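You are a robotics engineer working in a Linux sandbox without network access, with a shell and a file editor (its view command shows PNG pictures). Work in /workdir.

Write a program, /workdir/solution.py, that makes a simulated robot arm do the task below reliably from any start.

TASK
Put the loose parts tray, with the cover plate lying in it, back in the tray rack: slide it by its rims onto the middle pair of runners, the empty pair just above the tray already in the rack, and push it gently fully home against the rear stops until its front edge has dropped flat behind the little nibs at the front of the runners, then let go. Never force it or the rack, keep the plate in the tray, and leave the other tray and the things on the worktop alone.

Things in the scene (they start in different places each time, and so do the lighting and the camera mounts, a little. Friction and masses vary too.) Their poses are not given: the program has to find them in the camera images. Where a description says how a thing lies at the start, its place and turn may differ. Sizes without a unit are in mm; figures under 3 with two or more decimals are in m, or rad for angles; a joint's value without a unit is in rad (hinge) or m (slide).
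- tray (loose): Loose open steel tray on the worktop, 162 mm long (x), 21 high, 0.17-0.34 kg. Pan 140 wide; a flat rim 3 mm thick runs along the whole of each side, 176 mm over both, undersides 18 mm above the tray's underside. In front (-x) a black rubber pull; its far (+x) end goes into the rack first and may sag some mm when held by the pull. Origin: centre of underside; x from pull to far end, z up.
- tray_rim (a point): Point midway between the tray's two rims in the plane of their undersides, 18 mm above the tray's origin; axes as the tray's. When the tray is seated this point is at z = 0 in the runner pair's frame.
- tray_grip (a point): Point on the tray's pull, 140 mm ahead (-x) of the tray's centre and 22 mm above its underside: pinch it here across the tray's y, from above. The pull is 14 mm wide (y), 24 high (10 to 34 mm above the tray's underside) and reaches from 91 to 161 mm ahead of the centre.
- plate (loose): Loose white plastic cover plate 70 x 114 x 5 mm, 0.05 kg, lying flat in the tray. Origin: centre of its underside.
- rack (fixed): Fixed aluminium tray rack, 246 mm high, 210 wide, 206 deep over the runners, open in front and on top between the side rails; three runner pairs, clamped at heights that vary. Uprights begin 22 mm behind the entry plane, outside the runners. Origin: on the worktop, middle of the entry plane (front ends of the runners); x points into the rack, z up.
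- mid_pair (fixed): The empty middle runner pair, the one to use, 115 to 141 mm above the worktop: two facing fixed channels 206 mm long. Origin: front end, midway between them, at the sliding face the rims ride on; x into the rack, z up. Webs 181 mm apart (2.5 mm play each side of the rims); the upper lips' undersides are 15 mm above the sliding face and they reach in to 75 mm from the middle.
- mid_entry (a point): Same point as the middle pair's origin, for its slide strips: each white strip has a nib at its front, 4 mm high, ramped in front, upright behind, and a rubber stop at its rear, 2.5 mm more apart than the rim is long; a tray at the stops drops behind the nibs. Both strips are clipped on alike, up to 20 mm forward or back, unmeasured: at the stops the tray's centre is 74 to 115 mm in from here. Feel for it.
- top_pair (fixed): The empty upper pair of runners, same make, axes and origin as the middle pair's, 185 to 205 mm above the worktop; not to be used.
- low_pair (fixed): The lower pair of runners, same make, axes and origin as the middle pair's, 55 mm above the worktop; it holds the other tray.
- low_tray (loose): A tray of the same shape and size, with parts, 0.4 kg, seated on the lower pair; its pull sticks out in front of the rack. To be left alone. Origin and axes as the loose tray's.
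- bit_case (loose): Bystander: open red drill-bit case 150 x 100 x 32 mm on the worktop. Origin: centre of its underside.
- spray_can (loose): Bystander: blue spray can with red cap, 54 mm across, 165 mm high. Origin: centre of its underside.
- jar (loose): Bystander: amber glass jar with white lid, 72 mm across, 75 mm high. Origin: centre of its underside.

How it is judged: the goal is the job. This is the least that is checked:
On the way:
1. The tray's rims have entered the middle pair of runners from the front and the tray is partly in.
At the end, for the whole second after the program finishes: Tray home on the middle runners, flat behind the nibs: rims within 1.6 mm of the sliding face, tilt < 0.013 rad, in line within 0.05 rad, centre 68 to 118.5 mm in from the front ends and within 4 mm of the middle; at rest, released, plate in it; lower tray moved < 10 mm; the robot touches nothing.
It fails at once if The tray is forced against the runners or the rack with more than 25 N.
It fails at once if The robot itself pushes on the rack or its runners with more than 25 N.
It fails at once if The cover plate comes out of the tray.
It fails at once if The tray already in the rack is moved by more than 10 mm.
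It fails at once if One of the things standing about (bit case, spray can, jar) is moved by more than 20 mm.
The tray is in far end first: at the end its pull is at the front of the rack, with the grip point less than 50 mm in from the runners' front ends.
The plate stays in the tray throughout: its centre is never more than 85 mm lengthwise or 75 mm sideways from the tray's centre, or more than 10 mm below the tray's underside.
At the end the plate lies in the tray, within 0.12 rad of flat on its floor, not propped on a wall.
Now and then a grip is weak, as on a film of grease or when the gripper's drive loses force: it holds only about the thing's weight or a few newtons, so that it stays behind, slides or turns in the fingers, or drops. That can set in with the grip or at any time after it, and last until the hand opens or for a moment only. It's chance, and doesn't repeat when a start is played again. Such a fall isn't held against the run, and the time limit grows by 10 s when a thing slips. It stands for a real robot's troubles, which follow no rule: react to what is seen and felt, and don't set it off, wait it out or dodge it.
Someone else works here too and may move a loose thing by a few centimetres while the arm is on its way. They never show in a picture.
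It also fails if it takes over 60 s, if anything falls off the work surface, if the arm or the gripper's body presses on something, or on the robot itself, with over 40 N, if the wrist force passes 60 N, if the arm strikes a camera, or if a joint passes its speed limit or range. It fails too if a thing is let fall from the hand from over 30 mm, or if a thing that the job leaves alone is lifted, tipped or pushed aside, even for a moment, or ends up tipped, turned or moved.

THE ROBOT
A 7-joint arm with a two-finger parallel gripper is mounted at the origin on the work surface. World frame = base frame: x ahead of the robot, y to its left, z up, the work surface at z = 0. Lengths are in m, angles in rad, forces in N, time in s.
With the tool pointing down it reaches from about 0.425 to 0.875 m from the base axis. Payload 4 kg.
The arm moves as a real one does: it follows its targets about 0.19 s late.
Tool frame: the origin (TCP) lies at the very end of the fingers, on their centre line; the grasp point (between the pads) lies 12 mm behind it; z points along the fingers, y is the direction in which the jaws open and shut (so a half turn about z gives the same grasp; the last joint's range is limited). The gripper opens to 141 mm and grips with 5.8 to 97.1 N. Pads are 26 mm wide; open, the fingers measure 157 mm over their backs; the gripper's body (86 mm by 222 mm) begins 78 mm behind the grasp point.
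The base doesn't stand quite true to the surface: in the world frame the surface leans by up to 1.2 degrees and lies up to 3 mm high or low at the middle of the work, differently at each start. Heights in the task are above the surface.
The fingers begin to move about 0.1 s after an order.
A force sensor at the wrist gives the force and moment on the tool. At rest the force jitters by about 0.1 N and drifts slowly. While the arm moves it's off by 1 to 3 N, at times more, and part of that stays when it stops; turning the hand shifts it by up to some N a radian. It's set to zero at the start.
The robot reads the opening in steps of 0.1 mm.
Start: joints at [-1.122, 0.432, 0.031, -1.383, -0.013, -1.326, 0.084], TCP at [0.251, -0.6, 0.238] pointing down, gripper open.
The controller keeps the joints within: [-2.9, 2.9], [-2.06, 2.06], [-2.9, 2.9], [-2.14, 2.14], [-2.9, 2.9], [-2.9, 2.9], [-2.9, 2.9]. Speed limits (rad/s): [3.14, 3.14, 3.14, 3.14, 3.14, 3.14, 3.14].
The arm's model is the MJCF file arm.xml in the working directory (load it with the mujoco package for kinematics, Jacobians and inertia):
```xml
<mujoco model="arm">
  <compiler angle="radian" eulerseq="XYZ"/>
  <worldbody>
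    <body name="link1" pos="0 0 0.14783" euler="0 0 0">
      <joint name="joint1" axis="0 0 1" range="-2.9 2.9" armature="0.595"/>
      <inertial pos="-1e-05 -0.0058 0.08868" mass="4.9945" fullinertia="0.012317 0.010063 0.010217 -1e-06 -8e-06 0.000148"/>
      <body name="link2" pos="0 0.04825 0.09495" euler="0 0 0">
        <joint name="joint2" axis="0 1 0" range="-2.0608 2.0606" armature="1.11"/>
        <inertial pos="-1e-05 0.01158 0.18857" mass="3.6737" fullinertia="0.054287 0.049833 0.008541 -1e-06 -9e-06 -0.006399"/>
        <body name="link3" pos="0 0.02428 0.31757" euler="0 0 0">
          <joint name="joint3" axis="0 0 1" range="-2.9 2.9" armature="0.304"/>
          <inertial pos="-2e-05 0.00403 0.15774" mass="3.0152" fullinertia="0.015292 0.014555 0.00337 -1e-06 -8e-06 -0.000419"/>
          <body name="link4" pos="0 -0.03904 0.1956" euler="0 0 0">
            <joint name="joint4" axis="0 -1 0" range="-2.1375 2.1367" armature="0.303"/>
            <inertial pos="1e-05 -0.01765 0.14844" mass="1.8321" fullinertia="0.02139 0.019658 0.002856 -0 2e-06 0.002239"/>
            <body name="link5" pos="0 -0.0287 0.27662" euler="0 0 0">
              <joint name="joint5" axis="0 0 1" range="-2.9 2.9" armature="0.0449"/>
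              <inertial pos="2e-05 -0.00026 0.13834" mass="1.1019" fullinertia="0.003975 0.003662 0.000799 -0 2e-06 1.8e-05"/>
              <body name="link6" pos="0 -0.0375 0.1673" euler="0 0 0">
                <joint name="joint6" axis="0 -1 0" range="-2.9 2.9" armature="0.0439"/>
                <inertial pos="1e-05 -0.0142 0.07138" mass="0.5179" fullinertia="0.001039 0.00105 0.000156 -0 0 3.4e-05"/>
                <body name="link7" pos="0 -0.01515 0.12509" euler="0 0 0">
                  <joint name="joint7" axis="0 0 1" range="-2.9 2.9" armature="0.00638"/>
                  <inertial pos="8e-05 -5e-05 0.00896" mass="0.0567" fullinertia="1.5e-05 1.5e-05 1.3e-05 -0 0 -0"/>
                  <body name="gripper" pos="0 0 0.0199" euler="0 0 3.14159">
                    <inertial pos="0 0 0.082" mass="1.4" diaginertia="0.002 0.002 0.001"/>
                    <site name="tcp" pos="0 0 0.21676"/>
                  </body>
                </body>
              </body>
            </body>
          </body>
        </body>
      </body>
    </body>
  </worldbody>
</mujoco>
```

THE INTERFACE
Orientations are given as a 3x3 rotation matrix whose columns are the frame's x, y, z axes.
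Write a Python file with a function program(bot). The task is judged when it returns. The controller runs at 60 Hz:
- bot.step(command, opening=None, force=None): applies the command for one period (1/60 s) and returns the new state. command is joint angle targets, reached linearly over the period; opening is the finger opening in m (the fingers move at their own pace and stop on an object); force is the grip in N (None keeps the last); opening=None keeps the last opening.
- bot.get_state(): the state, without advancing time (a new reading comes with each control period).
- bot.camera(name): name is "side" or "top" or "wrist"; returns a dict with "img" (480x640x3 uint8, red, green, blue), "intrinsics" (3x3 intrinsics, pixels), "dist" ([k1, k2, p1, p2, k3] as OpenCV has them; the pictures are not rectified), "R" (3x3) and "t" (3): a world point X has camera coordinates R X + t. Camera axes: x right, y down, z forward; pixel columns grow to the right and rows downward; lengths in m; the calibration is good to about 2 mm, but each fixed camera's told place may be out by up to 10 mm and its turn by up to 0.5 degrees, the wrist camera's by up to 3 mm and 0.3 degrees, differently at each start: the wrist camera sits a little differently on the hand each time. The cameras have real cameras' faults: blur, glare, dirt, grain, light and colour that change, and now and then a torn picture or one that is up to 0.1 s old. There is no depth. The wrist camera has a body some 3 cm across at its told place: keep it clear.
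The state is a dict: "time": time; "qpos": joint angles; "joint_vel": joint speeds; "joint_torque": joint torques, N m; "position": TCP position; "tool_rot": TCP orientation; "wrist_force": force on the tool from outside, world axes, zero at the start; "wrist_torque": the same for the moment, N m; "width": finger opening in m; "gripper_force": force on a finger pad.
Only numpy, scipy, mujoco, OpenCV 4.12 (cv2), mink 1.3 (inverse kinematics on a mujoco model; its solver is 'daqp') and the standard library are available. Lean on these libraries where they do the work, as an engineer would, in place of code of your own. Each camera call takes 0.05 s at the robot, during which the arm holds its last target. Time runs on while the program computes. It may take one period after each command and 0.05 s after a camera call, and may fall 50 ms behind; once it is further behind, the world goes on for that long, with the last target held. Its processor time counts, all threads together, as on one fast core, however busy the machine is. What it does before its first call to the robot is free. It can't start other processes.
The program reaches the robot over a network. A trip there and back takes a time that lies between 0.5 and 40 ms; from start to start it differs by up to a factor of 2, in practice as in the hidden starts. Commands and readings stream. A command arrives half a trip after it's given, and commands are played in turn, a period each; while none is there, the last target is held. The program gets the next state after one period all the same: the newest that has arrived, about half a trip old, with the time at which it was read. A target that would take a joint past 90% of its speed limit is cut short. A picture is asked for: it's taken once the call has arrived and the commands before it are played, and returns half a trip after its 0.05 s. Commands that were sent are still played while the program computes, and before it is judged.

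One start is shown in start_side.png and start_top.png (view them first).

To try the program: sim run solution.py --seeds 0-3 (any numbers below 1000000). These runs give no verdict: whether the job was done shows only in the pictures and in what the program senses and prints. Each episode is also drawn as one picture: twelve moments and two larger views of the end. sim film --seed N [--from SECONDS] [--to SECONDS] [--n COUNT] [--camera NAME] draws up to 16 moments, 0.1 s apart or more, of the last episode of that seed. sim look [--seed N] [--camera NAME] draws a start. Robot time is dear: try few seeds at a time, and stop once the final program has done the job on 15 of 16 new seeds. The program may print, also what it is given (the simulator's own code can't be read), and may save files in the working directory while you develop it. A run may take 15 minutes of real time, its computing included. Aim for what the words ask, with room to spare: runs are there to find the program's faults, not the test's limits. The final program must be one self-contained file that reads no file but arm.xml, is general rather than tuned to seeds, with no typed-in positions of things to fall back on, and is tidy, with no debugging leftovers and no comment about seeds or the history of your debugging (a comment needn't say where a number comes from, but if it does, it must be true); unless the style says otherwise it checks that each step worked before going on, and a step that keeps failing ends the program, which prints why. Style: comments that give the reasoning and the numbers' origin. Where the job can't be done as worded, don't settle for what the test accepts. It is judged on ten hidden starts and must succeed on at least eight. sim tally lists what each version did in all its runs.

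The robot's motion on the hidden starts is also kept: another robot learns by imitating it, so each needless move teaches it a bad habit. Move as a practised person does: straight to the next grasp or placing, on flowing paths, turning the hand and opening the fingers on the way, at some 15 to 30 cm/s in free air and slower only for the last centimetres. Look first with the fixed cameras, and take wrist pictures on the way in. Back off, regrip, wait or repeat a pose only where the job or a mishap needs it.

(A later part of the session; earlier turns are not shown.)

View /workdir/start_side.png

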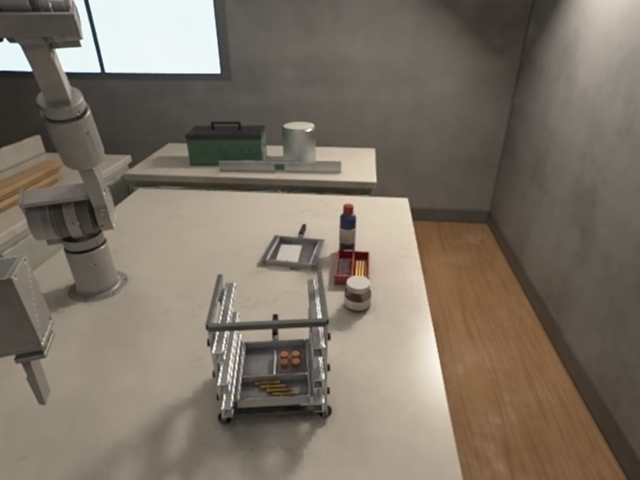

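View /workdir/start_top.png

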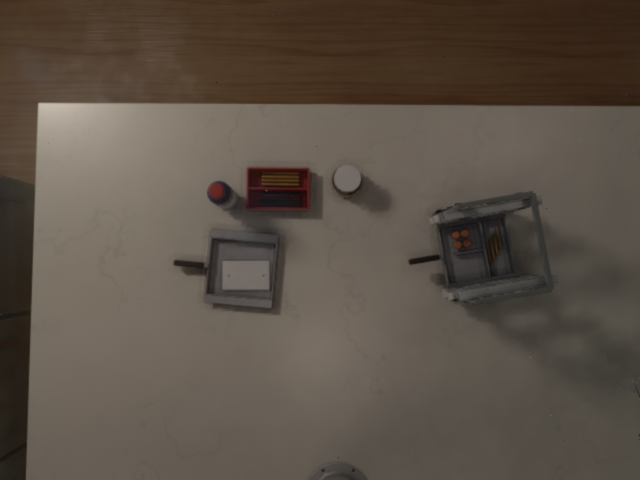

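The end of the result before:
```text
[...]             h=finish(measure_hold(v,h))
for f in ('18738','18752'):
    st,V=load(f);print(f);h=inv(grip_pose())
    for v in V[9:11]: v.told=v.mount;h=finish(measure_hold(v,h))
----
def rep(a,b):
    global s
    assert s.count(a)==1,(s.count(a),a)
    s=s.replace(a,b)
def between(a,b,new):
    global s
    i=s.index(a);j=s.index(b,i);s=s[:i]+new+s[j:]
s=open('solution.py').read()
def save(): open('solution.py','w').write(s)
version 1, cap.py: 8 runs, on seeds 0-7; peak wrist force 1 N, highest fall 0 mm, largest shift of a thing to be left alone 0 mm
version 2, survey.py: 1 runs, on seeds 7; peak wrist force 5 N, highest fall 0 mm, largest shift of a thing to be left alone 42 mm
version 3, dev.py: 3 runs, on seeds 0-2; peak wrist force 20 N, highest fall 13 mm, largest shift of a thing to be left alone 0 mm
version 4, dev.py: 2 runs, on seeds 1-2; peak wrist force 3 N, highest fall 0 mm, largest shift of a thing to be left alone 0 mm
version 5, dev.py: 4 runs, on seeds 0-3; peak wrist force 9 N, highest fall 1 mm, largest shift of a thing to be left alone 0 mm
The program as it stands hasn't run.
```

```bash
cd /workdir && cat -n solution.py | sed -n 283,312p; cat -n solution.py | sed -n 560,900p
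```

```bash
cd /workdir && cat -n solution.py | sed -n '900,$p'; cat devlog.py
```

```text
   283	        return (across * np.where(polar, 1.5 * np.abs(across), across) - along * along).mean(-1)
   284	
   285	    def edge_offsets(self, uv, normal, polar, reach):
   286	        """For each point: pixels along the normal to the picture's edge, and that edge's contrast."""
   287	        steps = span(reach + 1, .5)
   288	        g = lookup(self.sharp, uv[:, None] + steps[:, None] * normal[:, None])
   289	        signed = g[..., 0] * normal[:, :1] + g[..., 1] * normal[:, 1:]
   290	        slope = np.where(polar[:, None], np.maximum(signed, 0), np.abs(signed))
   291	        mid = slope[:, 1:-1]
   292	        peaks = mid * (mid > slope[:, 2:]) * (mid >= slope[:, :-2]) * np.exp(-(steps[1:-1] / reach) ** 2)
   293	        k, rows = peaks.argmax(1) + 1, np.arange(len(uv))
   294	        before, top, after = slope[rows, k - 1], slope[rows, k], slope[rows, k + 1]
   295	        offset = steps[k] + .25 * (after - before) / (np.abs(2 * top - after - before) + 1e-9)
   296	        light = lookup(self.light, (uv + steps[k, None] * normal)[None])[0]
   297	        return offset, signed[rows, k] / (light + .005) * (peaks.max(1) > 0)
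   298	
   299	
   300	def search(views, model, T, shape, shifts, turns=(0,), axis=2, pivot=None):
   301	    """Try the model turned about one of its axes and shifted along the two others.
   302	
   303	    shifts holds the values to try for each of those two. Returns the best (score, pose).
   304	    """
   305	    plane = [a for a in range(3) if a != axis]
   306	    shifts = np.float32(list(itertools.product(*shifts)))
   307	    pivot = model.base.mean(0) if pivot is None else pivot
   308	    best, seen = (-np.inf, T), {}
   309	    for k, turn in enumerate(turns):
   310	        turned, scores = T @ nudge(np.r_[0, 0, 0, turn * np.eye(3)[axis]], pivot), np.zeros(len(shifts))
   311	        for view in views:
   312	            if k % 12 == 0:
   560	        for view in views:
   561	            yield from view.prepare()
   562	        _, T = yield from search(views, RACK, self.rack, self.shape, [span(.027, .003)] * 2, span(.015, .015))
   563	        T, _, _ = yield from fit(views, RACK, T, self.shape, [.01, .01, .005, .005, .005, .015],
   564	                                 (6, 5, 4), np.r_[.1, 0, 0], True)
   565	        # A picture that is older than its told pose shows the rack displaced: leave it out.
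   566	        fresh = []
   567	        for view in views:
   568	            near, _ = yield from search([view], RACK, T, self.shape, [span(.003, .001)] * 2)
   569	            far, _ = yield from search([view], RACK, T, self.shape, [span(.03, .0015)] * 2)
   570	            if far < near + .02:
   571	                fresh.append(view)
   572	        views = fresh if len(fresh) > 1 else views
   573	        _, T = yield from search(views, RACK, T, self.shape, [span(.008, .0005), span(.002, .0005)])
   574	        for view in fixed:
   575	            view.stay_on(first_guess, T)
   576	        self.shape = yield from scan_heights(views + [self.side], T, self.shape)
   577	        yield from self.fit_rack(views + fixed, T, (4, 3, 3, 3))
   578	        found = yield from self.fit_rack(views + fixed, self.rack, (2.5, 2.5, 2, 2))
   579	        print('RACK', round(found, 2), len(fresh), coords(self.lane) * 1e3, self.shape * 1e3, views[0].fix[3:] * 1e3)
   580	        if found < .3:
   581	            raise GiveUp("can't measure the rack in the wrist pictures")
   582	        self.wrist_fix = views[0].fix
   583	        self.tray = self.lying(inv(self.top.extrinsic) @ tray_guess)
   584	        self.place_obstacles()
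   585	
   586	    def measure_tray(self, view, pitches=(0,)):
   587	        """Find the tray on the worktop, some centimetres from where it was; True if it is there.
   588	
   589	        pitches are the slopes to try for a tray whose far end may be propped on something.
   590	        """
   591	        yield from view.prepare(1.2, .03)
   592	        tried = []
   593	        for pitch in pitches:
   594	            T = self.lying(self.tray) @ nudge([0, 0, -.01 * (pitch < 0), 0, pitch, 0], TRAY_BOXES[0, 0] * [1, 0, 1])
   595	            tried.append((yield from search([view], TRAY, T, TRAY.shape, [span(.06, .003)] * 2, span(.3, .06))))
   596	        score, T = max(tried, key=lambda t: t[0])
   597	        if score < SEEN:
   598	            return False
   599	        # If it hasn't moved, the earlier picture, which shows the whole tray, is used as well.
   600	        views = [view] + [v for v in self.tray_views if norm((T - self.tray)[:2, 3]) < .014]
   601	        _, T = yield from search(views, TRAY, T, TRAY.shape, [span(.012, .001), span(.005, .001)], span(.04, .02))
   602	        T, _, found = yield from fit(views, TRAY, T, TRAY.shape,
   603	                                     [.003, .003, .002, .002, .002 if len(pitches) == 1 else .04, .02], (4, 4, 3, 3, 2.5))
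   604	        print('TRAY', len(views), round(score, 2), round(found, 2), coords(inv(self.rack) @ T) * 1e3, (T - self.tray)[:3, 3] * 1e3)
   605	        self.tray, self.tray_views = T, views
   606	        return True
   607	
   608	
   609	SEEN = .18  # the least score that counts as the tray; a clear view gives 0.3 to 0.6
   610	SOFT = 1.6, .015  # the held tray is out of focus, and may hardly stand out from its shadow
   611	
   612	
   613	def far_end_shift(a, b):
   614	    return norm(moved(a, [HALF, 0, 0]) - moved(b, [HALF, 0, 0]))
   615	
   616	
   617	def measure_hold(view, hold):
   618	    """The tray's pose in the hand frame, or None; it may have turned and slid in the fingers."""
   619	    yield from view.prepare(*SOFT)
   620	    grasp, fine = inv(hold)[:3, 3], [span(.006, .001), span(.009, .001)]
   621	    turns = np.arange(-.2, 1.1, .035) + TILT - coords(hold)[4]
   622	    _, T = yield from search([view], TRAY, hold, TRAY.shape, [np.arange(-.042, .022, .003), span(.018, .003)], turns, 1, grasp)
   623	    score, T = yield from search([view], TRAY, T, TRAY.shape, fine, span(.06, .015), 1, grasp)
   624	    if score < SEEN:
   625	        return None
   626	    T, _, found = yield from fit_hold([view], T, .1)
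   627	    # Less than half the tray's length is in view, so its slope is the least sure number. If it
   628	    # is much as expected, the expectation is allowed to count.
   629	    turn = coords(inv(hold) @ T)[4]
   630	    free = moved(grip_pose() @ T, [HALF, 0, 0])
   631	    if abs(turn) < .06:
   632	        T, _, found = yield from fit_hold([view], T @ nudge([0, 0, 0, 0, -turn, 0], np.r_[-.04, 0, RIM]), .012)
   633	    print('HOLD', round(score, 2), round(found, 2), round(turn * 1e3), free * 1e3, coords(inv(T)) * 1e3, moved(grip_pose() @ T, [HALF, 0, 0]) * 1e3)
   634	    return T
   635	
   636	
   637	def measure_slide(view, hold):
   638	    """How far ahead of the pose hold a tray that is in the runners really is; or None."""
   639	    yield from view.prepare(*SOFT)
   640	    score, T = yield from search([view], TRAY, hold, TRAY.shape, [np.arange(-.046, .03, .001), span(.009, .0015)], axis=1)
   641	    print('SLIDE', round(score, 2), (inv(hold) @ T)[:3, 3] * 1e3)
   642	    return (inv(hold) @ T)[0, 3] if score > .6 * SEEN else None  # the runners hide most of the rims
   643	
   644	
   645	def fit_hold(views, hold, pitch_sigma):
   646	    # The pads keep the tray square to the jaws, so only its pitch is really free.
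   647	    return fit(views, OUTLINE, hold, OUTLINE.shape, [.003, .002, .005, .003, pitch_sigma, .008],
   648	               (6, 5, 4, 3, 3, 3), np.r_[-.04, 0, RIM])
   649	
   650	
   651	# ------------------------------------------------------------------------------------ planning
   652	
   653	OPEN = 46 * MM  # 16 mm to spare on each side of the pull
   654	# The gripper's body, the fingers at that opening, and the wrist camera, in the hand frame.
   655	HAND_BOXES = MM * np.array([[[-43, -111, 78], [43, 111, 200]], [[-13, -32, -12], [13, 32, 78]],
   656	                            [[55, 3, 170], [85, 33, 200]]])
   657	# With an upright hand the gripper's body would meet the top runners before the tray is home
   658	# (it reaches 43 mm ahead of a grasp point that ends as little as 25 mm before them). Leaning
   659	# back by 18 degrees leaves 11 mm there, and the body still clears the 75 mm jar when picking.
   660	GRIP_X, GRIP_Z, TILT = -143 * MM, 23 * MM, np.radians(18)
   661	
   662	
   663	def grip_pose(x=GRIP_X, tilt=TILT, z=GRIP_Z):
   664	    """The hand in the tray's frame."""
   665	    return pose(x, 0, z, pitch=-tilt)
   666	
   667	
   668	def gaps(poses, boxes, spheres):
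   669	    """For each of the poses, the least distance from the boxes to the spheres."""
   670	    poses = np.float32(poses)
   671	    X = (np.float32(spheres[:, :3]) - poses[:, None, :3, 3]) @ poses[:, :3, :3]
   672	    least = np.inf
   673	    for low, high in np.float32(boxes):
   674	        outside = np.maximum(np.maximum(low - X, X - high), 0)
   675	        least = np.minimum(least, (np.sqrt(np.einsum('ijk,ijk->ij', outside, outside)) - spheres[:, 3]).min(1))
   676	    return least
   677	
   678	
   679	def loaded_gaps(hands, hold, spheres):
   680	    return np.minimum(gaps(hands, HAND_BOXES, spheres), gaps(hands @ hold, TRAY_BOXES, spheres))
   681	
   682	
   683	def column(T):
   684	    """A pose and the way straight up from it."""
   685	    return np.array([pose(z=z) @ T for z in (0, .03, .06, .09)])
   686	
   687	
   688	def choose_grip(tray, spheres):
   689	    """The usual grip or, where something stands in the hand's way, the most like it that fits."""
   690	    options = [(GRIP_X, TILT), (-.146, np.radians(13))]  # both let the hand push the tray right home
   691	    options += sorted(itertools.product((GRIP_X, -.125, -.108), np.radians([18, 12, 6, 0, 26, 34, 42])),
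   692	                      key=lambda o: 4 * abs(o[0] - GRIP_X) + abs(o[1] - TILT))
   693	    best = -np.inf, None
   694	    for x, tilt in options:
   695	        grip = grip_pose(x, tilt + coords(tray)[4] * (coords(tray)[4] < -.06))
   696	        room = gaps(column(tray @ grip), HAND_BOXES, spheres).min()
   697	        if room > 7 * MM:
   698	            return grip
   699	        best = max(best, (room, grip), key=lambda b: b[0])
   700	        yield
   701	    if best[0] < 2 * MM:
   702	        raise GiveUp("there is no room for the hand at the tray's pull")
   703	    return best[1]
   704	
   705	
   706	def curve(controls, count):
   707	    """Points on the clamped B-spline of control coords: smooth, and never overshooting them."""
   708	    degree = min(3, len(controls) - 1)
   709	    knots = np.r_[[0] * degree, np.linspace(0, 1, len(controls) - degree + 1), [1] * degree]
   710	    return BSpline(knots, np.array(controls), degree)(np.linspace(0, 1, count))
   711	
   712	
   713	def poses_along(path):
   714	    T = np.tile(np.eye(4), (len(path), 1, 1))
   715	    T[:, :3, :3], T[:, :3, 3] = Rotation.from_euler('ZYX', path[:, 3:]).as_matrix(), path[:, :3]
   716	    return T
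   717	
   718	
   719	def stride(path):
   720	    """Lengths of a path's steps; a turn counts as the travel of a point 0.2 m out."""
   721	    return norm(np.diff(path, axis=0) * [1, 1, 1, .2, .2, .2], axis=1) + 1e-9
   722	
   723	
   724	def timed(controls, speed, accel=.7, end_speed=0.):
   725	    """Hand coords for each control period; speed is a number or a function of the path's points."""
   726	    path = curve(controls, 200)
   727	    ds = stride(path)
   728	    bend = norm(np.diff(np.diff(path[:, :3], axis=0) / ds[:, None], axis=0), axis=1) / ds[1:]
   729	    v = np.minimum(speed(path) if callable(speed) else speed, np.r_[0, np.sqrt(accel / (bend + 1e-6)), end_speed])
   730	    for i in range(1, len(v)):
   731	        v[i] = min(v[i], np.sqrt(v[i - 1] ** 2 + 2 * accel * ds[i - 1]))
   732	    for i in range(len(v) - 2, -1, -1):
   733	        v[i] = min(v[i], np.sqrt(v[i + 1] ** 2 + 2 * accel * ds[i]))
   734	    t = np.r_[0, np.cumsum(2 * ds / (v[1:] + v[:-1]))]
   735	    return CubicSpline(t, path)(np.linspace(0, t[-1], int(t[-1] / DT) + 2)[1:])
   736	
   737	
   738	def plan_carry(scene, start, hold, end):
   739	    """Control coords of the shortest clear route from start to the tray's lane coords end.
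   740	
   741	    The routes tried go up, perhaps first back out from under the lower tray's pull, then round
   742	    or over what stands in the way, and join the lane going forwards.
   743	    """
   744	    lane, grip = scene.lane, inv(hold)
   745	    goal = coords(lane @ pose(*end) @ grip)
   746	    climb = max(0, goal[2] - start[2])
   747	    backwards = -np.r_[lane[:3, 0], 0, 0, 0]
   748	    routes = []
   749	    for back, over, run, side in itertools.product((0, .04, .08), (0, .08), (0, .06, .13, .2), (0, -.05)):
   750	        up = np.r_[start[:4], goal[4:]] + back * backwards  # levelled, in case the tray has turned
   751	        controls = [start] + [raised(up, 5 * MM)] * (back > 0)
   752	        controls += [raised(up, .35 * climb + .01), raised(up, climb + over)]
   753	        if run:
   754	            controls.append(coords(lane @ pose(-run - .025, side, over) @ pose(*end) @ grip))
   755	        controls += [raised(goal, .003 + over / 2) + .025 * backwards, goal]
   756	        if run or not side:
   757	            routes.append(controls)
   758	    yield
   759	    best = np.inf, None
   760	    for controls in sorted(routes, key=lambda c: stride(c).sum()):
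   761	        path = curve(controls, 30)
   762	        room = loaded_gaps(poses_along(path), hold, scene.obstacles)
   763	        # 15 mm of room is wanted, but only so much can be had near a tight start or end.
   764	        s = np.r_[0, np.cumsum(stride(path))]
   765	        wanted = np.minimum(.015, np.minimum(room[0] + .06 * s, room[-1] + .03 * (s[-1] - s)) - 3 * MM)
   766	        lacking = (wanted - room).max()
   767	        if lacking <= 0:
   768	            return controls
   769	        if room[1:].min() > min(0, room[0], room[-1]) - 2 * MM:
   770	            best = min(best, (lacking, controls), key=lambda b: b[0])
   771	        yield
   772	    if best[1] is None:
   773	        raise GiveUp("there is no clear way to the rack")
   774	    return best[1]
   775	
   776	
   777	# ----------------------------------------------------------------------------------------- arm
   778	
   779	class Chore:
   780	    """A generator that runs in the background, and its result once it is done."""
   781	
   782	    def __init__(self, job):
   783	        self.job, self.done, self.result = job, False, None
   784	
   785	    def work(self):
   786	        try:
   787	            next(self.job)
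   788	        except StopIteration as stop:
   789	            self.done, self.result = True, stop.value
   790	
   791	
   792	class Arm:
   793	    """Streams hand poses to the robot, and does its chores in each period's spare time."""
   794	
   795	    def __init__(self, bot):
   796	        model = mujoco.MjModel.from_xml_path('arm.xml')
   797	        self.joints = mink.Configuration(model)
   798	        self.reach = mink.FrameTask('tcp', 'site', position_cost=1., orientation_cost=.5)
   799	        # The spare freedom keeps the elbow upright, and the last joint clear of its 2.9 rad limit.
   800	        self.elbow = mink.PostureTask(model, 1e-3 * np.eye(7)[2])
   801	        self.elbow.set_target(np.zeros(7))
   802	        self.unwind = mink.PostureTask(model, 2e-3 * np.eye(7)[6])
   803	        self.unwind.set_target(2.4 * np.eye(7)[6])
   804	        self.limits = [mink.ConfigurationLimit(model, min_distance_from_limits=.02)]
   805	        self.chores, self.wrenches = deque(), deque(maxlen=30)
   806	        self.opening = self.force = None
   807	        self.bot = bot
   808	        self.read(bot.get_state())
   809	        self.joints.update(self.state['qpos'])
   810	        self.target = coords(self.hand)
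   811	
   812	    def read(self, state):
   813	        self.state, self.woke = state, time.process_time()
   814	        tcp = np.eye(4)
   815	        tcp[:3, :3], tcp[:3, 3] = state['tool_rot'], state['position']
   816	        self.hand = tcp @ inv(TCP_IN_HAND)
   817	        self.wrenches.append(np.r_[state['wrist_force'], state['wrist_torque']])
   818	
   819	    def wrench(self, count=3):
   820	        """Mean of the last readings of force and moment, in world axes."""
   821	        return np.mean(list(self.wrenches)[-count:], 0)
   822	
   823	    def step(self, target=None):
   824	        """One control period towards the hand coords target (None holds the last one)."""
   825	        if target is not None:
   826	            self.target = np.array(target)
   827	            self.reach.set_target(mink.SE3.from_matrix(pose(*target) @ TCP_IN_HAND))
   828	            for _ in range(2):
   829	                tasks = [self.reach, self.elbow] + [self.unwind] * int(self.joints.q[6] > 2.4)
   830	                change = mink.solve_ik(self.joints, tasks, 1., 'daqp', damping=4e-5, limits=self.limits)
   831	                # Two steps of 0.02 rad a period stay well below the joints' speed limit.
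   832	                self.joints.integrate_inplace(change * min(1, .02 / (abs(change).max() + 1e-9)), 1.)
   833	            if norm(self.reach.compute_error(self.joints)[:3]) > .03:
   834	                raise GiveUp("the way leads out of the arm's reach")
   835	        while self.chores and time.process_time() - self.woke < .7 * DT:
   836	            self.chores[0].work()
   837	            if self.chores[0].done:
   838	                self.chores.popleft()
   839	        self.read(self.bot.step(self.joints.q.copy(), self.opening, self.force))
   840	
   841	    def start(self, job):
   842	        self.chores.append(Chore(job))
   843	        return self.chores[-1]
   844	
   845	    def result(self, chore):
   846	        while not chore.done:
   847	            self.step()
   848	        return chore.result
   849	
   850	    def work_out(self, job):
   851	        return self.result(self.start(job))
   852	
   853	    def wait(self, seconds, until=lambda: False):
   854	        for _ in range(round(seconds / DT)):
   855	            if until():
   856	                return True
   857	            self.step()
   858	        return until()
   859	
   860	    def arrived(self, within=1.5 * MM):
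   861	        return norm(self.hand[:3, 3] - self.target[:3]) < within
   862	
   863	    def move(self, *controls, speed, most_force=np.inf):
   864	        """Follow a curve. Stops where it is, and returns False, if it is pushed up too hard."""
   865	        before = self.wrench(10)[2]
   866	        for target in timed([self.target, *controls], speed):
   867	            self.step(target)
   868	            if self.wrench()[2] - before > most_force:
   869	                self.step(coords(self.hand))
   870	                return False
   871	        self.wait(.5, self.arrived)
   872	        return True
   873	
   874	    def look(self, name):
   875	        view = View(name, self.bot.camera(name))
   876	        self.read(self.bot.get_state())
   877	        return view
   878	
   879	    def steady_look(self, name):
   880	        """The median of three pictures from a fixed camera, which does away with a torn one."""
   881	        view, b, c = [self.look(name) for _ in range(3)]
   882	        view.img = np.maximum(np.minimum(view.img, b.img), np.minimum(np.maximum(view.img, b.img), c.img))
   883	        return view
   884	
   885	
   886	class Glide:
   887	    """Six numbers that glide to each new wanted value (critically damped, in about 0.5 s)."""
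   888	
   889	    def __init__(self, value=np.zeros(6)):
   890	        self.value, self.wanted, self.rate = np.array(value), np.array(value), np.zeros(6)
   891	
   892	    def advance(self):
   893	        self.rate = self.rate + DT * (100 * (self.wanted - self.value) - 20 * self.rate)
   894	        self.value = self.value + DT * self.rate
   895	        return self.value
   896	
   897	    @property
   898	    def left(self):
   899	        return stride([self.wanted, self.value])[0]
   900
```

```text
   900	
   901	
   902	# ----------------------------------------------------------------------------------------- job
   903	
   904	CRUISE = .28
   905	GRIP_FORCE = 90.  # the pads hold the tray's whole moment, up to 0.55 N m, by friction alone
   906	SAG = .012  # usual turn of the tray in the pads under its own weight, as measured
   907	SLIPPED = 18 * MM  # a shift of the far end that sag and measuring error don't account for
   908	PULL_WIDTH = 14 * MM
   909	# The rims' undersides may be 0 to 12 mm above the sliding face, and the nibs take up 4 mm.
   910	FLOAT = 7 * MM
   911	LINE_UP = np.r_[-HALF - .042, 0, FLOAT, 0, 0, 0]  # the carry ends with the far end 42 mm before the rack
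   912	GATE = -HALF - .024      # the tray's centre when its far end is just short of strips that stick out
   913	INSIDE = -HALF + .028    # ... when it is on the strips, even ones that are set back
   914	RESTS = .055             # ... when it lies safely on the runners without the hand
   915	FEEL_FROM, FEEL_TO = .068, .120  # the stops are met at 74 to 115 mm
   916	SENSOR = np.r_[0, 0, .2]  # about where the wrist's moments are taken, in the hand frame
   917	HAND_MOMENT = 1.39       # the empty hand's measured moment per sine of its tilt, N m
   918	
   919	
   920	def dead_band(value, width):
   921	    return value - np.clip(value, -width, width)
   922	
   923	
   924	class Job:
   925	
   926	    def __init__(self, bot):
   927	        self.arm = arm = Arm(bot)
   928	        # The hand is still at rest, so this picture gives the camera's told place on it.
   929	        self.mount = arm.look('wrist').told @ arm.hand
   930	        self.scene = Scene(arm.steady_look('top'), arm.steady_look('side'))
   931	        self.grip = grip_pose()
   932	
   933	    def run(self):
   934	        self.check_lane(8 * MM)
   935	        at_pull = self.approach()
   936	        self.check_lane(3 * MM)
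   937	        for _ in range(4):
   938	            if at_pull and self.pick() and self.bring_in():
   939	                self.seat()
   940	                return
   941	            self.put_down()
   942	            at_pull = self.approach_again()
   943	        raise GiveUp("the tray keeps slipping, or can't be gripped")
   944	
   945	    def check_lane(self, doubt):
   946	        """The tray can only go in straight, so nothing may stand in its last length of travel."""
   947	        trays = [self.scene.lane @ pose(x, 0, FLOAT) for x in np.linspace(-HALF, HALF, 5)]
   948	        room = gaps(trays, TRAY_BOXES, self.scene.things).min()
   949	        print('LANE', room * 1e3)
   950	        if room < -doubt:
   951	            raise GiveUp("the spray can stands in the tray's only way into the rack, and must be left alone")
   952	
   953	    # ---- pictures
   954	
   955	    def wrist_view(self, retake=True):
   956	        """A wrist picture, taken again if it is torn, with the fingers left out."""
   957	        view = self.arm.look('wrist')
   958	        if retake and view.is_torn():
   959	            print('TORN')
   960	            view = self.arm.look('wrist')
   961	        half = self.arm.state['width'] / 2
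   962	        view.hide(self.mount, mirrored(-.015, .015, half - .002, half + .012, -.016, .08))
   963	        view.fix = self.scene.wrist_fix
   964	        return view
   965	
   966	    def hand_view(self):
   967	        """A wrist picture in the hand's frame: there the held tray is still, so its age is no matter."""
   968	        scene = self.scene
   969	        at_rack = (inv(scene.lane) @ self.arm.hand)[0, 3] > -.2
   970	        view = self.wrist_view(retake=not at_rack)  # from close by, the runners' ends look like tears
   971	        if at_rack:
   972	            boxes = rack_boxes(scene.shape)
   973	            view.hide(view.extrinsic @ scene.rack, boxes[boxes[:, 0, 2] > scene.shape[0]] + [[-2 * MM], [2 * MM]])
   974	        view.told = self.mount
   975	        return view
   976	
   977	    def see_tray(self, view, pitches=(0,)):
   978	        view.fix = self.scene.wrist_fix  # the rack's fit may have ended since the picture was taken
   979	        seen = yield from self.scene.measure_tray(view, pitches)
   980	        self.grip = yield from choose_grip(self.scene.tray, self.scene.things)
   981	        return seen
   982	
   983	    # ---- going to the pull
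   984	
   985	    def approach(self):
   986	        """One sweep from the start over the rack, looking at it, and down to the pull."""
   987	        arm, rack = self.arm, self.scene.rack
   988	        arm.start(self.scene.measure_heights())
   989	        self.grip = finish(choose_grip(self.scene.tray, self.scene.things))
   990	        goal = coords(self.scene.tray @ self.grip)
   991	        side = np.clip((inv(rack) @ arm.hand)[1, 3], -.12, .12)
   992	        look = np.radians(28)  # leaning back this far, the camera sees the runners' whole length
   993	        over = [coords(rack @ pose(x, y, z, pitch=-tilt)) for x, y, z, tilt in
   994	                ((.2, side, .35, look / 2), (.03, side / 3, .325, look), (-.17, 0, .27, look))]
   995	        rise = raised(arm.target, .05) + .1 * (over[0] - arm.target)
   996	        route = self.route_to(goal, rise, *over, raised(goal, .21), raised(goal, .09))
   997	        # Pictures at four places along the rack's axis; the arm gets there 0.19 s after the route.
   998	        along = moved(inv(rack), route[:, :3])[:, 0]
   999	        marks = {np.argmax(along < max(x, along[-1] + .02)) + 11 + i for i, x in enumerate((.025, -.035, -.095, -.15))}
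  1000	        arm.opening, arm.force = OPEN, GRIP_FORCE
  1001	        views = []
  1002	        for i in range(max(marks) + 1):
  1003	            arm.step(route[i])
  1004	            if i in marks:
  1005	                views.append(self.wrist_view())
  1006	        arm.start(self.scene.measure_rack(views))
  1007	        return self.descend(route[max(marks) + 1:], [.17, .085])
  1008	
  1009	    def route_to(self, goal, *via):
  1010	        """A route that slows down over its last centimetres."""
  1011	        return timed([self.arm.target, *via, goal],
  1012	                     lambda path: np.minimum(CRUISE, .05 + 1.4 * norm(path[:, :3] - goal[:3], axis=1)))
  1013	
  1014	    def descend(self, route, heights):
  1015	        """Follow a route to the pull, correcting it from pictures taken at these heights above it."""
  1016	        arm, goal, shift = self.arm, route[-1], Glide()
  1017	        heights, chore, looks = deque(heights), None, 0
  1018	        progress, pace, unloaded = 0., 1., arm.wrench(10)[2]
  1019	        while progress < len(route) - 1 or shift.left > .5 * MM or not arm.arrived():
  1020	            at = route[int(progress)] + progress % 1 * (route[int(np.ceil(progress))] - route[int(progress)])
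  1021	            above, busy = at[2] - goal[2], bool(arm.chores)
  1022	            shift.wanted = coords(self.scene.tray @ self.grip) - goal
  1023	            # A tray that wasn't seen, or wasn't where it had just been, is looked at once more.
  1024	            unsure = chore and chore.done and (not chore.result or stride([expected, shift.wanted])[0] > .012 and not heights)
  1025	            due = heights and arm.hand[2, 3] - goal[2] < heights[0]
  1026	            if due or (unsure and not heights and shift.left < 5 * MM):
  1027	                looks += 1
  1028	                if looks > 5:
  1029	                    return False
  1030	                if due:
  1031	                    heights.popleft()
  1032	                expected, chore = shift.wanted, arm.start(self.see_tray(self.wrist_view()))
  1033	            # The fingers stay above the pull until the last correction is made.
  1034	            stay = above < .05 and (busy or unsure or shift.left > 4 * MM)
  1035	            pace += np.clip((not stay) - pace, -.12, .08)
  1036	            progress = min(progress + pace, len(route) - 1)
  1037	            arm.step(at + shift.advance())
  1038	            if above > .03:
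  1039	                unloaded = arm.wrench(10)[2]
  1040	            elif arm.wrench()[2] - unloaded > 8:
  1041	                arm.step(raised(coords(arm.hand), 2 * MM))
  1042	                return above < 6 * MM  # on the worktop, which will do; or on the tray, which won't
  1043	        return True
  1044	
  1045	    def approach_again(self):
  1046	        """Find the tray after it was put down or lost, and go to its pull."""
  1047	        arm, scene = self.arm, self.scene
  1048	        scene.tray_views = []
  1049	        slopes = (0, -.12, -.24, -.36)
  1050	        if not arm.work_out(self.see_tray(self.wrist_view(), slopes)):
  1051	            # Draw back and up, out of the top camera's way, and search the whole worktop.
  1052	            clear = coords(scene.lying(arm.hand) @ pose(-.06, 0, .26, pitch=-TILT))
  1053	            arm.move(np.r_[arm.target[:2], clear[2:]], clear, speed=CRUISE)
  1054	            if not arm.work_out(self.see_tray(self.wrist_view(), slopes)):
  1055	                top = arm.steady_look('top')
  1056	                top.fix = scene.top.fix
  1057	                finish(top.prepare(CRISP))
  1058	                scene.find_tray(top, find_tray_outlines(top))
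  1059	                self.grip = finish(choose_grip(scene.tray, scene.things))
  1060	        goal = coords(scene.tray @ self.grip)
  1061	        off = coords(inv(pose(*goal)) @ arm.hand)
  1062	        if abs(off[1]) < .011 and abs(off[3]) < .15 and norm(off[:3]) < .05:
  1063	            return arm.move(goal, speed=.08, most_force=8)  # the fingers are still astride the pull
  1064	        height = max(arm.target[2] - goal[2], .07)
  1065	        up = np.r_[arm.target[:2], goal[2] + height, arm.target[3:]]
  1066	        flat = abs(coords(inv(scene.rack) @ scene.tray)[4]) < .05
  1067	        return self.descend(self.route_to(goal, up, raised(goal, height), raised(goal, .05)), [.08] * flat)
  1068	
  1069	    # ---- carrying
  1070	
  1071	    def close(self):
  1072	        """Shut the fingers; True if the pull is between them."""
  1073	        arm = self.arm
  1074	        arm.opening, arm.force = 0., GRIP_FORCE
  1075	        arm.wait(.8, lambda: arm.state['gripper_force'] > .7 * GRIP_FORCE)
  1076	        return self.has_pull()
  1077	
  1078	    def open(self):
  1079	        arm = self.arm
  1080	        arm.opening = OPEN
  1081	        arm.wait(.8, lambda: arm.state['width'] > .7 * OPEN)
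  1082	
  1083	    def has_pull(self):
  1084	        return abs(self.arm.state['width'] - PULL_WIDTH) < 4 * MM
  1085	
  1086	    def pitch_moment(self, count):
  1087	        """The moment that tips the hand forward, less that of its own weight."""
  1088	        hand = self.arm.hand
  1089	        return self.arm.wrench(count)[3:] @ hand[:3, 1] - HAND_MOMENT * hand[2, 0]
  1090	
  1091	    def grip_failing(self, airborne=True):
  1092	        """The lightest tray gives 0.4 N m; that goes when it turns in the fingers or rests its far end."""
  1093	        weak = self.arm.state['gripper_force'] < .6 * GRIP_FORCE or not self.has_pull()
  1094	        return weak or (airborne and self.pitch_moment(5) - self.empty_moment < .18)
  1095	
  1096	    def pick(self):
  1097	        arm = self.arm
  1098	        self.empty_moment, self.picked_at = self.pitch_moment(6), self.scene.tray
  1099	        # The tray will square itself to the real jaws, and those are square to the camera.
  1100	        self.hold = inv(nudge(self.scene.wrist_fix) @ self.mount) @ self.mount @ inv(self.grip @ pose(pitch=-SAG))
  1101	        self.route = arm.start(plan_carry(self.scene, arm.target, self.hold, LINE_UP))
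  1102	        return self.close() and not self.grip_failing(airborne=False)
  1103	
  1104	    def bring_in(self):
  1105	        """Carry the tray to the rack and get its rims onto the strips; False if it needs a new grip."""
  1106	        arm = self.arm
  1107	        for _ in range(3):
  1108	            if self.carry(arm.result(self.route)) and self.enter():
  1109	                return True
  1110	            # After a slip: if the grip has come back and the tray has only turned a little in the
  1111	            # fingers, leaning the hand further back levels it again.
  1112	            self.scene.tray = arm.hand @ self.hold
  1113	            arm.wait(.15)
  1114	            firm = arm.wait(.4, lambda: not self.grip_failing())
  1115	            hold = arm.work_out(measure_hold(self.hand_view(), self.hold)) if self.has_pull() else None
  1116	            print('SLIP', arm.state['time'], firm, arm.state['gripper_force'], self.pitch_moment(5) - self.empty_moment)
  1117	            if hold is None:
  1118	                return False
  1119	            self.hold = hold
  1120	            x, _, z, _, pitch, _ = coords(inv(hold))
  1121	            lane = np.array([self.scene.lane @ pose(s) @ inv(hold) for s in np.linspace(LINE_UP[0], FEEL_TO, 12)])
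  1122	            if not (firm and not self.grip_failing() and -.153 < x < -.104 and .012 < z < .034 and -pitch < np.radians(40)
  1123	                    and gaps(lane, HAND_BOXES, self.scene.things).min() > 8 * MM):
  1124	                return False
  1125	            print("The tray turned in the fingers; levelling it.")
  1126	            self.route = arm.start(plan_carry(self.scene, arm.target, hold, LINE_UP))
  1127	        return False
  1128	
  1129	    def carry(self, controls):
  1130	        """Fly to the line-up, measuring how the tray hangs; False as soon as it slips."""
  1131	        arm, lane = self.arm, self.scene.lane
  1132	        route = timed(controls, .25, accel=.55, end_speed=.04)  # gently enough for the plate to stay put
  1133	        shift, chore, self.hold_views = Glide(), None, []
  1134	        for i, at in enumerate(route):
  1135	            arm.step(at + shift.advance())
  1136	            height = (inv(self.scene.rack) @ arm.hand)[2, 3]
  1137	            if self.grip_failing(airborne=height > .045 and i > 20):
  1138	                return False
  1139	            if chore is None and height > .11:  # high enough to stand out from its own shadow
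  1140	                view = self.hand_view()
  1141	                chore = arm.start(measure_hold(view, self.hold))
  1142	            if chore and chore.result is not None and not self.hold_views:
  1143	                if far_end_shift(chore.result, self.hold) > SLIPPED:
  1144	                    return False
  1145	                self.hold, self.hold_views = chore.result, [view]
  1146	                shift.wanted = coords(lane @ pose(*LINE_UP) @ inv(self.hold)) - route[-1]
  1147	        return True
  1148	
  1149	    def confirm_hold(self, view):
  1150	        """The hold from a last picture before the rack, pooled with the earlier one if they agree."""
  1151	        hold = yield from measure_hold(view, self.hold)
  1152	        if hold is None:
  1153	            return self.hold if self.hold_views else None
  1154	        if self.hold_views and far_end_shift(hold, self.hold) < 4 * MM:
  1155	            hold, _, _ = yield from fit_hold(self.hold_views + [view], hold, .012)
  1156	        return hold
  1157	
  1158	    def put_down(self):
  1159	        """Lay a tray that hangs in the fingers on the nearest clear bit of worktop, and let go."""
  1160	        arm, scene = self.arm, self.scene
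  1161	        print("The grip has failed; gripping the tray afresh.")
  1162	        if self.has_pull():
  1163	            x, _, z = inv(self.hold)[:3, 3]
  1164	            grip = grip_pose(x, min(TILT, -coords(self.grip)[4]), np.clip(z, .02, .036))
  1165	            here = scene.lying(arm.hand) @ pose(-x)
  1166	            spots = [scene.lying(self.picked_at)] + [
  1167	                pose(*scene.rack[:3, :2] @ step) @ here
  1168	                for step in itertools.product(np.arange(0, -.16, -.025), span(.09, .03))]
  1169	            spots.sort(key=lambda T: norm((T - here)[:2, 3]))
  1170	            home = scene.lying(self.picked_at)
  1171	            scene.tray = next(T for T in spots if np.allclose(T, home) or (
  1172	                norm((T @ grip)[:2, 3]) > .42 and loaded_gaps(column(T @ grip), inv(grip), scene.obstacles).min() > .015))
  1173	            goal = coords(scene.tray @ grip)
  1174	            # Turning the tray back in a firm grip takes some newtons at its far end.
  1175	            arm.move(np.r_[goal[:2], max(arm.target[2], goal[2]), goal[3:]], goal, most_force=18,
  1176	                     speed=lambda path: np.minimum(.16, .04 + 1.4 * norm(path[:, :3] - goal[:3], axis=1)))
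  1177	        self.open()
  1178	
  1179	    # ---- in the rack. Here the arm is steered by the tray's coords in the lane.
  1180	
  1181	    def take_lane(self, aim):
  1182	        """Go on from the present target, and glide from there to the coords aim (all but x)."""
  1183	        self.steer = Glide(coords(inv(self.scene.lane) @ pose(*self.arm.target) @ self.hold))
  1184	        self.depth = self.steer.value[0]
  1185	        self.steer.wanted[1:] = aim[1:]
  1186	
  1187	    def where(self):
  1188	        return coords(inv(self.scene.lane) @ self.arm.hand @ self.hold)
  1189	
  1190	    def load(self):
  1191	        """What the rack does to the tray: force in lane axes, and the moment that yaws its centre."""
  1192	        hand, axes = self.arm.hand, self.scene.lane[:3, :3]
  1193	        force, moment = np.split(self.arm.wrench() - self.tare, 2)
  1194	        lever = moved(hand, SENSOR) - (hand @ self.hold)[:3, 3]
  1195	        return force @ axes, (moment + np.cross(lever, force)) @ axes[:, 2]
  1196	
  1197	    def slide(self, speed, press=None, comply=True):
  1198	        """One period along the lane, giving way to what the rims touch. Returns the push against it.
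  1199	
  1200	        With press, the tray is let down until the runners bear that many newtons. The gains keep
  1201	        the loop stable with contacts of some 5 N/mm and the arm's lag of 0.19 s.
  1202	        """
  1203	        force, moment = self.load()
  1204	        if comply:
  1205	            give = np.zeros(6)
  1206	            give[1] = np.clip(1.0 * MM * dead_band(force[1], 1.2), -6 * MM, 6 * MM)
  1207	            give[3] = np.clip(.03 * dead_band(moment, .12), -.02, .02) * (self.depth > 0 and force[2] < 3)
  1208	            if press is None:
  1209	                give[2] = np.clip(1.0 * MM * dead_band(force[2], 1.5), -6 * MM, 6 * MM)
  1210	            elif force[2] > press or self.steer.value[2] > -5 * MM:
  1211	                give[2] = np.clip(2.2 * MM * (force[2] - press), -7 * MM, 7 * MM)
  1212	            self.steer.value, self.steer.wanted = self.steer.value + DT * give, self.steer.wanted + DT * give
  1213	        self.depth += speed * DT
  1214	        self.arm.step(coords(self.scene.lane @ pose(self.depth, *self.steer.advance()[1:]) @ inv(self.hold)))
  1215	        return -force[0]
  1216	
  1217	    def back_off(self, distance, speed=.05):
  1218	        """Take the target back from where the tray really is, which ends a push at once."""
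  1219	        end = self.where()[0] - distance
  1220	        self.depth = min(self.depth, self.where()[0] - min(distance, MM))
  1221	        while self.depth > end:
  1222	            self.slide(-speed, comply=False)
  1223	
  1224	    def enter(self):
  1225	        """Feed the far end into the channels; False if the tray slips before it is on the strips."""
  1226	        arm = self.arm
  1227	        self.tare = arm.wrench(10)
  1228	        self.take_lane(LINE_UP)
  1229	        chore, confirmed = arm.start(self.confirm_hold(self.hand_view())), False
  1230	        # If a rim meets the mouth: these shifts (away from the side that touched, up) are tried.
  1231	        shifts = deque(MM * np.array([(2.5, 0), (1, 4), (1, -4), (5, 0), (3, 4), (3, -4), (0, 8), (0, -7), (-2.5, 0)]))
  1232	        away, speed, lined_up = 0, .04, False
  1233	        while self.where()[0] < INSIDE:
  1234	            if chore.done and not confirmed:
  1235	                if chore.result is None or far_end_shift(chore.result, self.hold) > SLIPPED:
  1236	                    return False
  1237	                self.hold, confirmed = chore.result, True
  1238	                self.take_lane(LINE_UP)
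  1239	            if not lined_up:
  1240	                off = self.where() - self.steer.wanted
  1241	                lined_up = confirmed and stride([np.zeros(6), np.r_[0, off[1:]]])[0] < 1.5 * MM
  1242	            if self.where()[0] < GATE:
  1243	                self.tare = arm.wrench(12)
  1244	            wanted = .025 if lined_up else np.clip(4 * (GATE - self.depth), 0, .04)
  1245	            speed += np.clip(wanted - speed, -.004, .004)
  1246	            push = self.slide(speed, comply=self.where()[0] > GATE)
  1247	            if self.grip_failing(airborne=self.where()[0] < GATE + .002):
  1248	                self.back_off(max(0, self.where()[0] - GATE) + .005)
  1249	                return False
  1250	            if push > 3.5:
  1251	                moment = self.load()[1]
  1252	                print('BLOCK', arm.state['time'], self.where() * 1e3, self.load())
  1253	                self.back_off(5 * MM)
  1254	                if not shifts:
  1255	                    self.back_off(.03)
  1256	                    raise GiveUp("the rims won't go into the middle runners")
  1257	                print("A rim met the runner's mouth; shifting a little.")
  1258	                away = away or -np.sign(moment)
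  1259	                self.steer.wanted[1:3] = LINE_UP[1:3] + shifts.popleft() * [away, 1]
  1260	                for _ in range(25):
  1261	                    self.slide(0, comply=False)
  1262	                speed = 0
  1263	        print('IN', arm.state['time'], self.where() * 1e3)
  1264	        return True
  1265	
  1266	    def seat(self):
  1267	        self.slide_in()
  1268	        for _ in range(4):
  1269	            if self.push_home():
  1270	                home = self.where()[0]
  1271	                self.open()
  1272	                if self.withdraw(home):
  1273	                    return
  1274	            self.regrip()
  1275	        raise GiveUp("the tray won't seat behind the nibs")
  1276	
  1277	    def slide_in(self):
  1278	        """Push the tray in to where it would lie by itself, and grip it afresh there if need be."""
  1279	        arm, speed, chore, looked, slid, jams = self.arm, .025, None, -np.inf, False, 0
  1280	        while self.depth < RESTS or (chore and not chore.done):
  1281	            # A weak grip may slide along the pull unfelt, so one picture checks on it in good time.
  1282	            weak = self.grip_failing(airborne=False)
  1283	            if chore is None and self.depth > looked + .025 and (weak or slid or self.depth > .025):
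  1284	                looked, chore = self.depth, arm.start(measure_slide(self.hand_view(), self.hold))
  1285	            if chore and chore.done:
  1286	                slip, chore = chore.result or 0, None
  1287	                if abs(slip) > 6 * MM:
  1288	                    self.hold, self.depth, looked, slid = self.hold @ pose(slip), self.depth + slip, looked + slip, True
  1289	                elif not (weak or slid) and looked > .025:
  1290	                    looked = np.inf
  1291	            if not self.has_pull():
  1292	                self.regrip()
  1293	                continue
  1294	            wanted = .03 if weak or slid else np.clip(2 * (FEEL_FROM - self.depth), .015, .08)
  1295	            speed += np.clip(wanted * (self.depth < RESTS + .005) - speed, -.005, .003)
  1296	            if self.slide(speed, press=2. if self.depth > .02 else None) > 7:
  1297	                print('JAM', arm.state['time'], self.where() * 1e3, self.load())
  1298	                jams, speed = jams + 1, 0
  1299	                self.back_off(4 * MM)
  1300	                if jams > 4:
  1301	                    raise GiveUp("the tray jams in the runners")
  1302	        body_front = moved(inv(self.hold), HAND_BOXES[0, 0] * [-1, 0, 1])[0]
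  1303	        if slid or self.grip_failing(airborne=False) or FEEL_TO + body_front > 0:
  1304	            self.regrip()
  1305	
  1306	    def push_home(self):
  1307	        """Ride the nibs to the stops and let the front edge down; True if it is behind the nibs."""
  1308	        arm, heights, speed = self.arm, deque(maxlen=60), 0.02
  1309	        for firmness in (4., 7.):
  1310	            while self.slide(speed, press=2.) < firmness:
  1311	                speed = np.clip(2 * (FEEL_FROM - self.depth), .015, .03)
  1312	                heights.append(self.where()[2])
  1313	                if self.depth > FEEL_TO + 3 * MM or self.grip_failing(airborne=False):
  1314	                    print('NOSTOP', self.where() * 1e3)
  1315	                    return False
  1316	            stop = self.where()[0]
  1317	            print('STOP', arm.state['time'], self.where() * 1e3, self.load())
  1318	            # The rubber stops would hold the tray up by friction: keep only a touch on them.
  1319	            self.back_off(.5 * MM)
  1320	            borne = 0
  1321	            for _ in range(150):
  1322	                push = self.load()[0][0] * -1
  1323	                self.slide(np.clip(.8 * MM * (1.5 - push), -3 * MM, 2 * MM) * (self.depth < stop + MM or push > 1.5), press=5.)
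  1324	                borne = borne + 1 if self.load()[0][2] > 4 else 0
  1325	                if borne > 8 or self.where()[2] < -4 * MM:
  1326	                    break
  1327	            height = self.where()[2]
  1328	            drop = np.median(heights or [height]) - height
  1329	            print('SEAT', arm.state['time'], self.where() * 1e3, self.load(), 'drop', drop * 1e3)
  1330	            if self.grip_failing(airborne=False):
  1331	                return False
  1332	            if stop > FEEL_FROM and ((drop > 3 * MM and height < 2.5 * MM) or self.caught()):
  1333	                return True
  1334	        return False
  1335	
  1336	    def caught(self):
  1337	        """When the drop leaves doubt: behind the nibs the tray can't come back more than 2.5 mm."""
  1338	        stop, caught = self.where()[0], False
  1339	        while self.where()[0] > stop - 5 * MM and not caught:
  1340	            caught = self.slide(-.008, press=3.) < -4.5
  1341	        print('TUG', caught, (self.where()[0] - stop) * 1e3)
  1342	        self.depth = self.where()[0]
  1343	        while caught and self.depth < stop - .3 * MM:
  1344	            self.slide(.008, press=3.)
  1345	        self.arm.wait(.2)
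  1346	        return caught
  1347	
  1348	    def withdraw(self, home):
  1349	        """Take the hand away along its fingers; True if the tray is seen to have stayed home."""
  1350	        arm = self.arm
  1351	        chore = arm.start(measure_slide(self.hand_view(), inv(arm.hand) @ self.scene.lane @ pose(home)))
  1352	        arm.move(coords(pose(*arm.target) @ pose(z=.07)), speed=.18)
  1353	        self.depth = home + (arm.result(chore) or 0)
  1354	        return self.depth > home - 9 * MM
  1355	
  1356	    def find_in_lane(self):
  1357	        """The pose of the tray, left to itself in the runners."""
  1358	        arm, view = self.arm, self.hand_view()
  1359	        # Past its balance point it lies on the nibs and its far end; short of it, it hangs wedged.
  1360	        lying = self.scene.lane @ pose(self.depth, 0, 2 * MM, pitch=.02)
  1361	        if self.depth > RESTS - .015:
  1362	            slip = arm.work_out(measure_slide(view, inv(arm.hand) @ lying))
  1363	            return lying @ pose(slip or 0)
  1364	        hold = arm.work_out(measure_hold(view, inv(arm.hand) @ lying))
  1365	        if hold is None:
  1366	            raise GiveUp("lost sight of the tray in the rack")
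  1367	        return arm.hand @ hold
  1368	
  1369	    def regrip(self):
  1370	        """Open the hand, which ends a weak grip, and take the usual grip on the tray in the runners."""
  1371	        arm, lane = self.arm, self.scene.lane
  1372	        print("Gripping the tray afresh in the rack.")
  1373	        for _ in range(3):
  1374	            self.depth = self.where()[0] if arm.opening == 0 else self.depth
  1375	            self.open()
  1376	            arm.wait(.15)
  1377	            before = arm.wrench(6)
  1378	            tray = self.find_in_lane()
  1379	            arm.move(coords(tray @ grip_pose()), speed=.08, most_force=8)
  1380	            arm.wait(.1)
  1381	            self.tare, self.hold, self.depth = self.tare + arm.wrench(6) - before, inv(grip_pose()), (inv(lane) @ tray)[0, 3]
  1382	            if self.close() and not self.grip_failing(airborne=False):
  1383	                self.take_lane(np.r_[0, 0, 4 * MM, 0, 0, 0])
  1384	                return
  1385	        raise GiveUp("can't grip the tray in the rack")
  1386	
  1387	
  1388	def program(bot):
  1389	    try:
  1390	        Job(bot).run()
  1391	        print("The tray is home.")
  1392	    except GiveUp as why:
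  1393	        print(f"Giving up: {why}.")
import pickle,os,time,numpy as np
class Log:
    def __init__(s,bot): s.bot=bot;s.steps=[];s.shots=[];s.notes={}
    def step(s,q,opening=None,force=None):
        st=s.bot.step(q,opening,force);s.steps.append((q,opening,force,st));return st
    def get_state(s): return s.bot.get_state()
    def camera(s,n):
        a=s.bot.get_state();c=s.bot.camera(n);s.shots.append((n,c,a,s.bot.get_state(),len(s.steps)));return c
    def save(s):
        f=f'/workdir/data/log_{int(time.time())%100000}_{os.getpid()}.pkl';pickle.dump((s.steps,s.shots,s.notes),open(f,'wb'));print('log',f)
```

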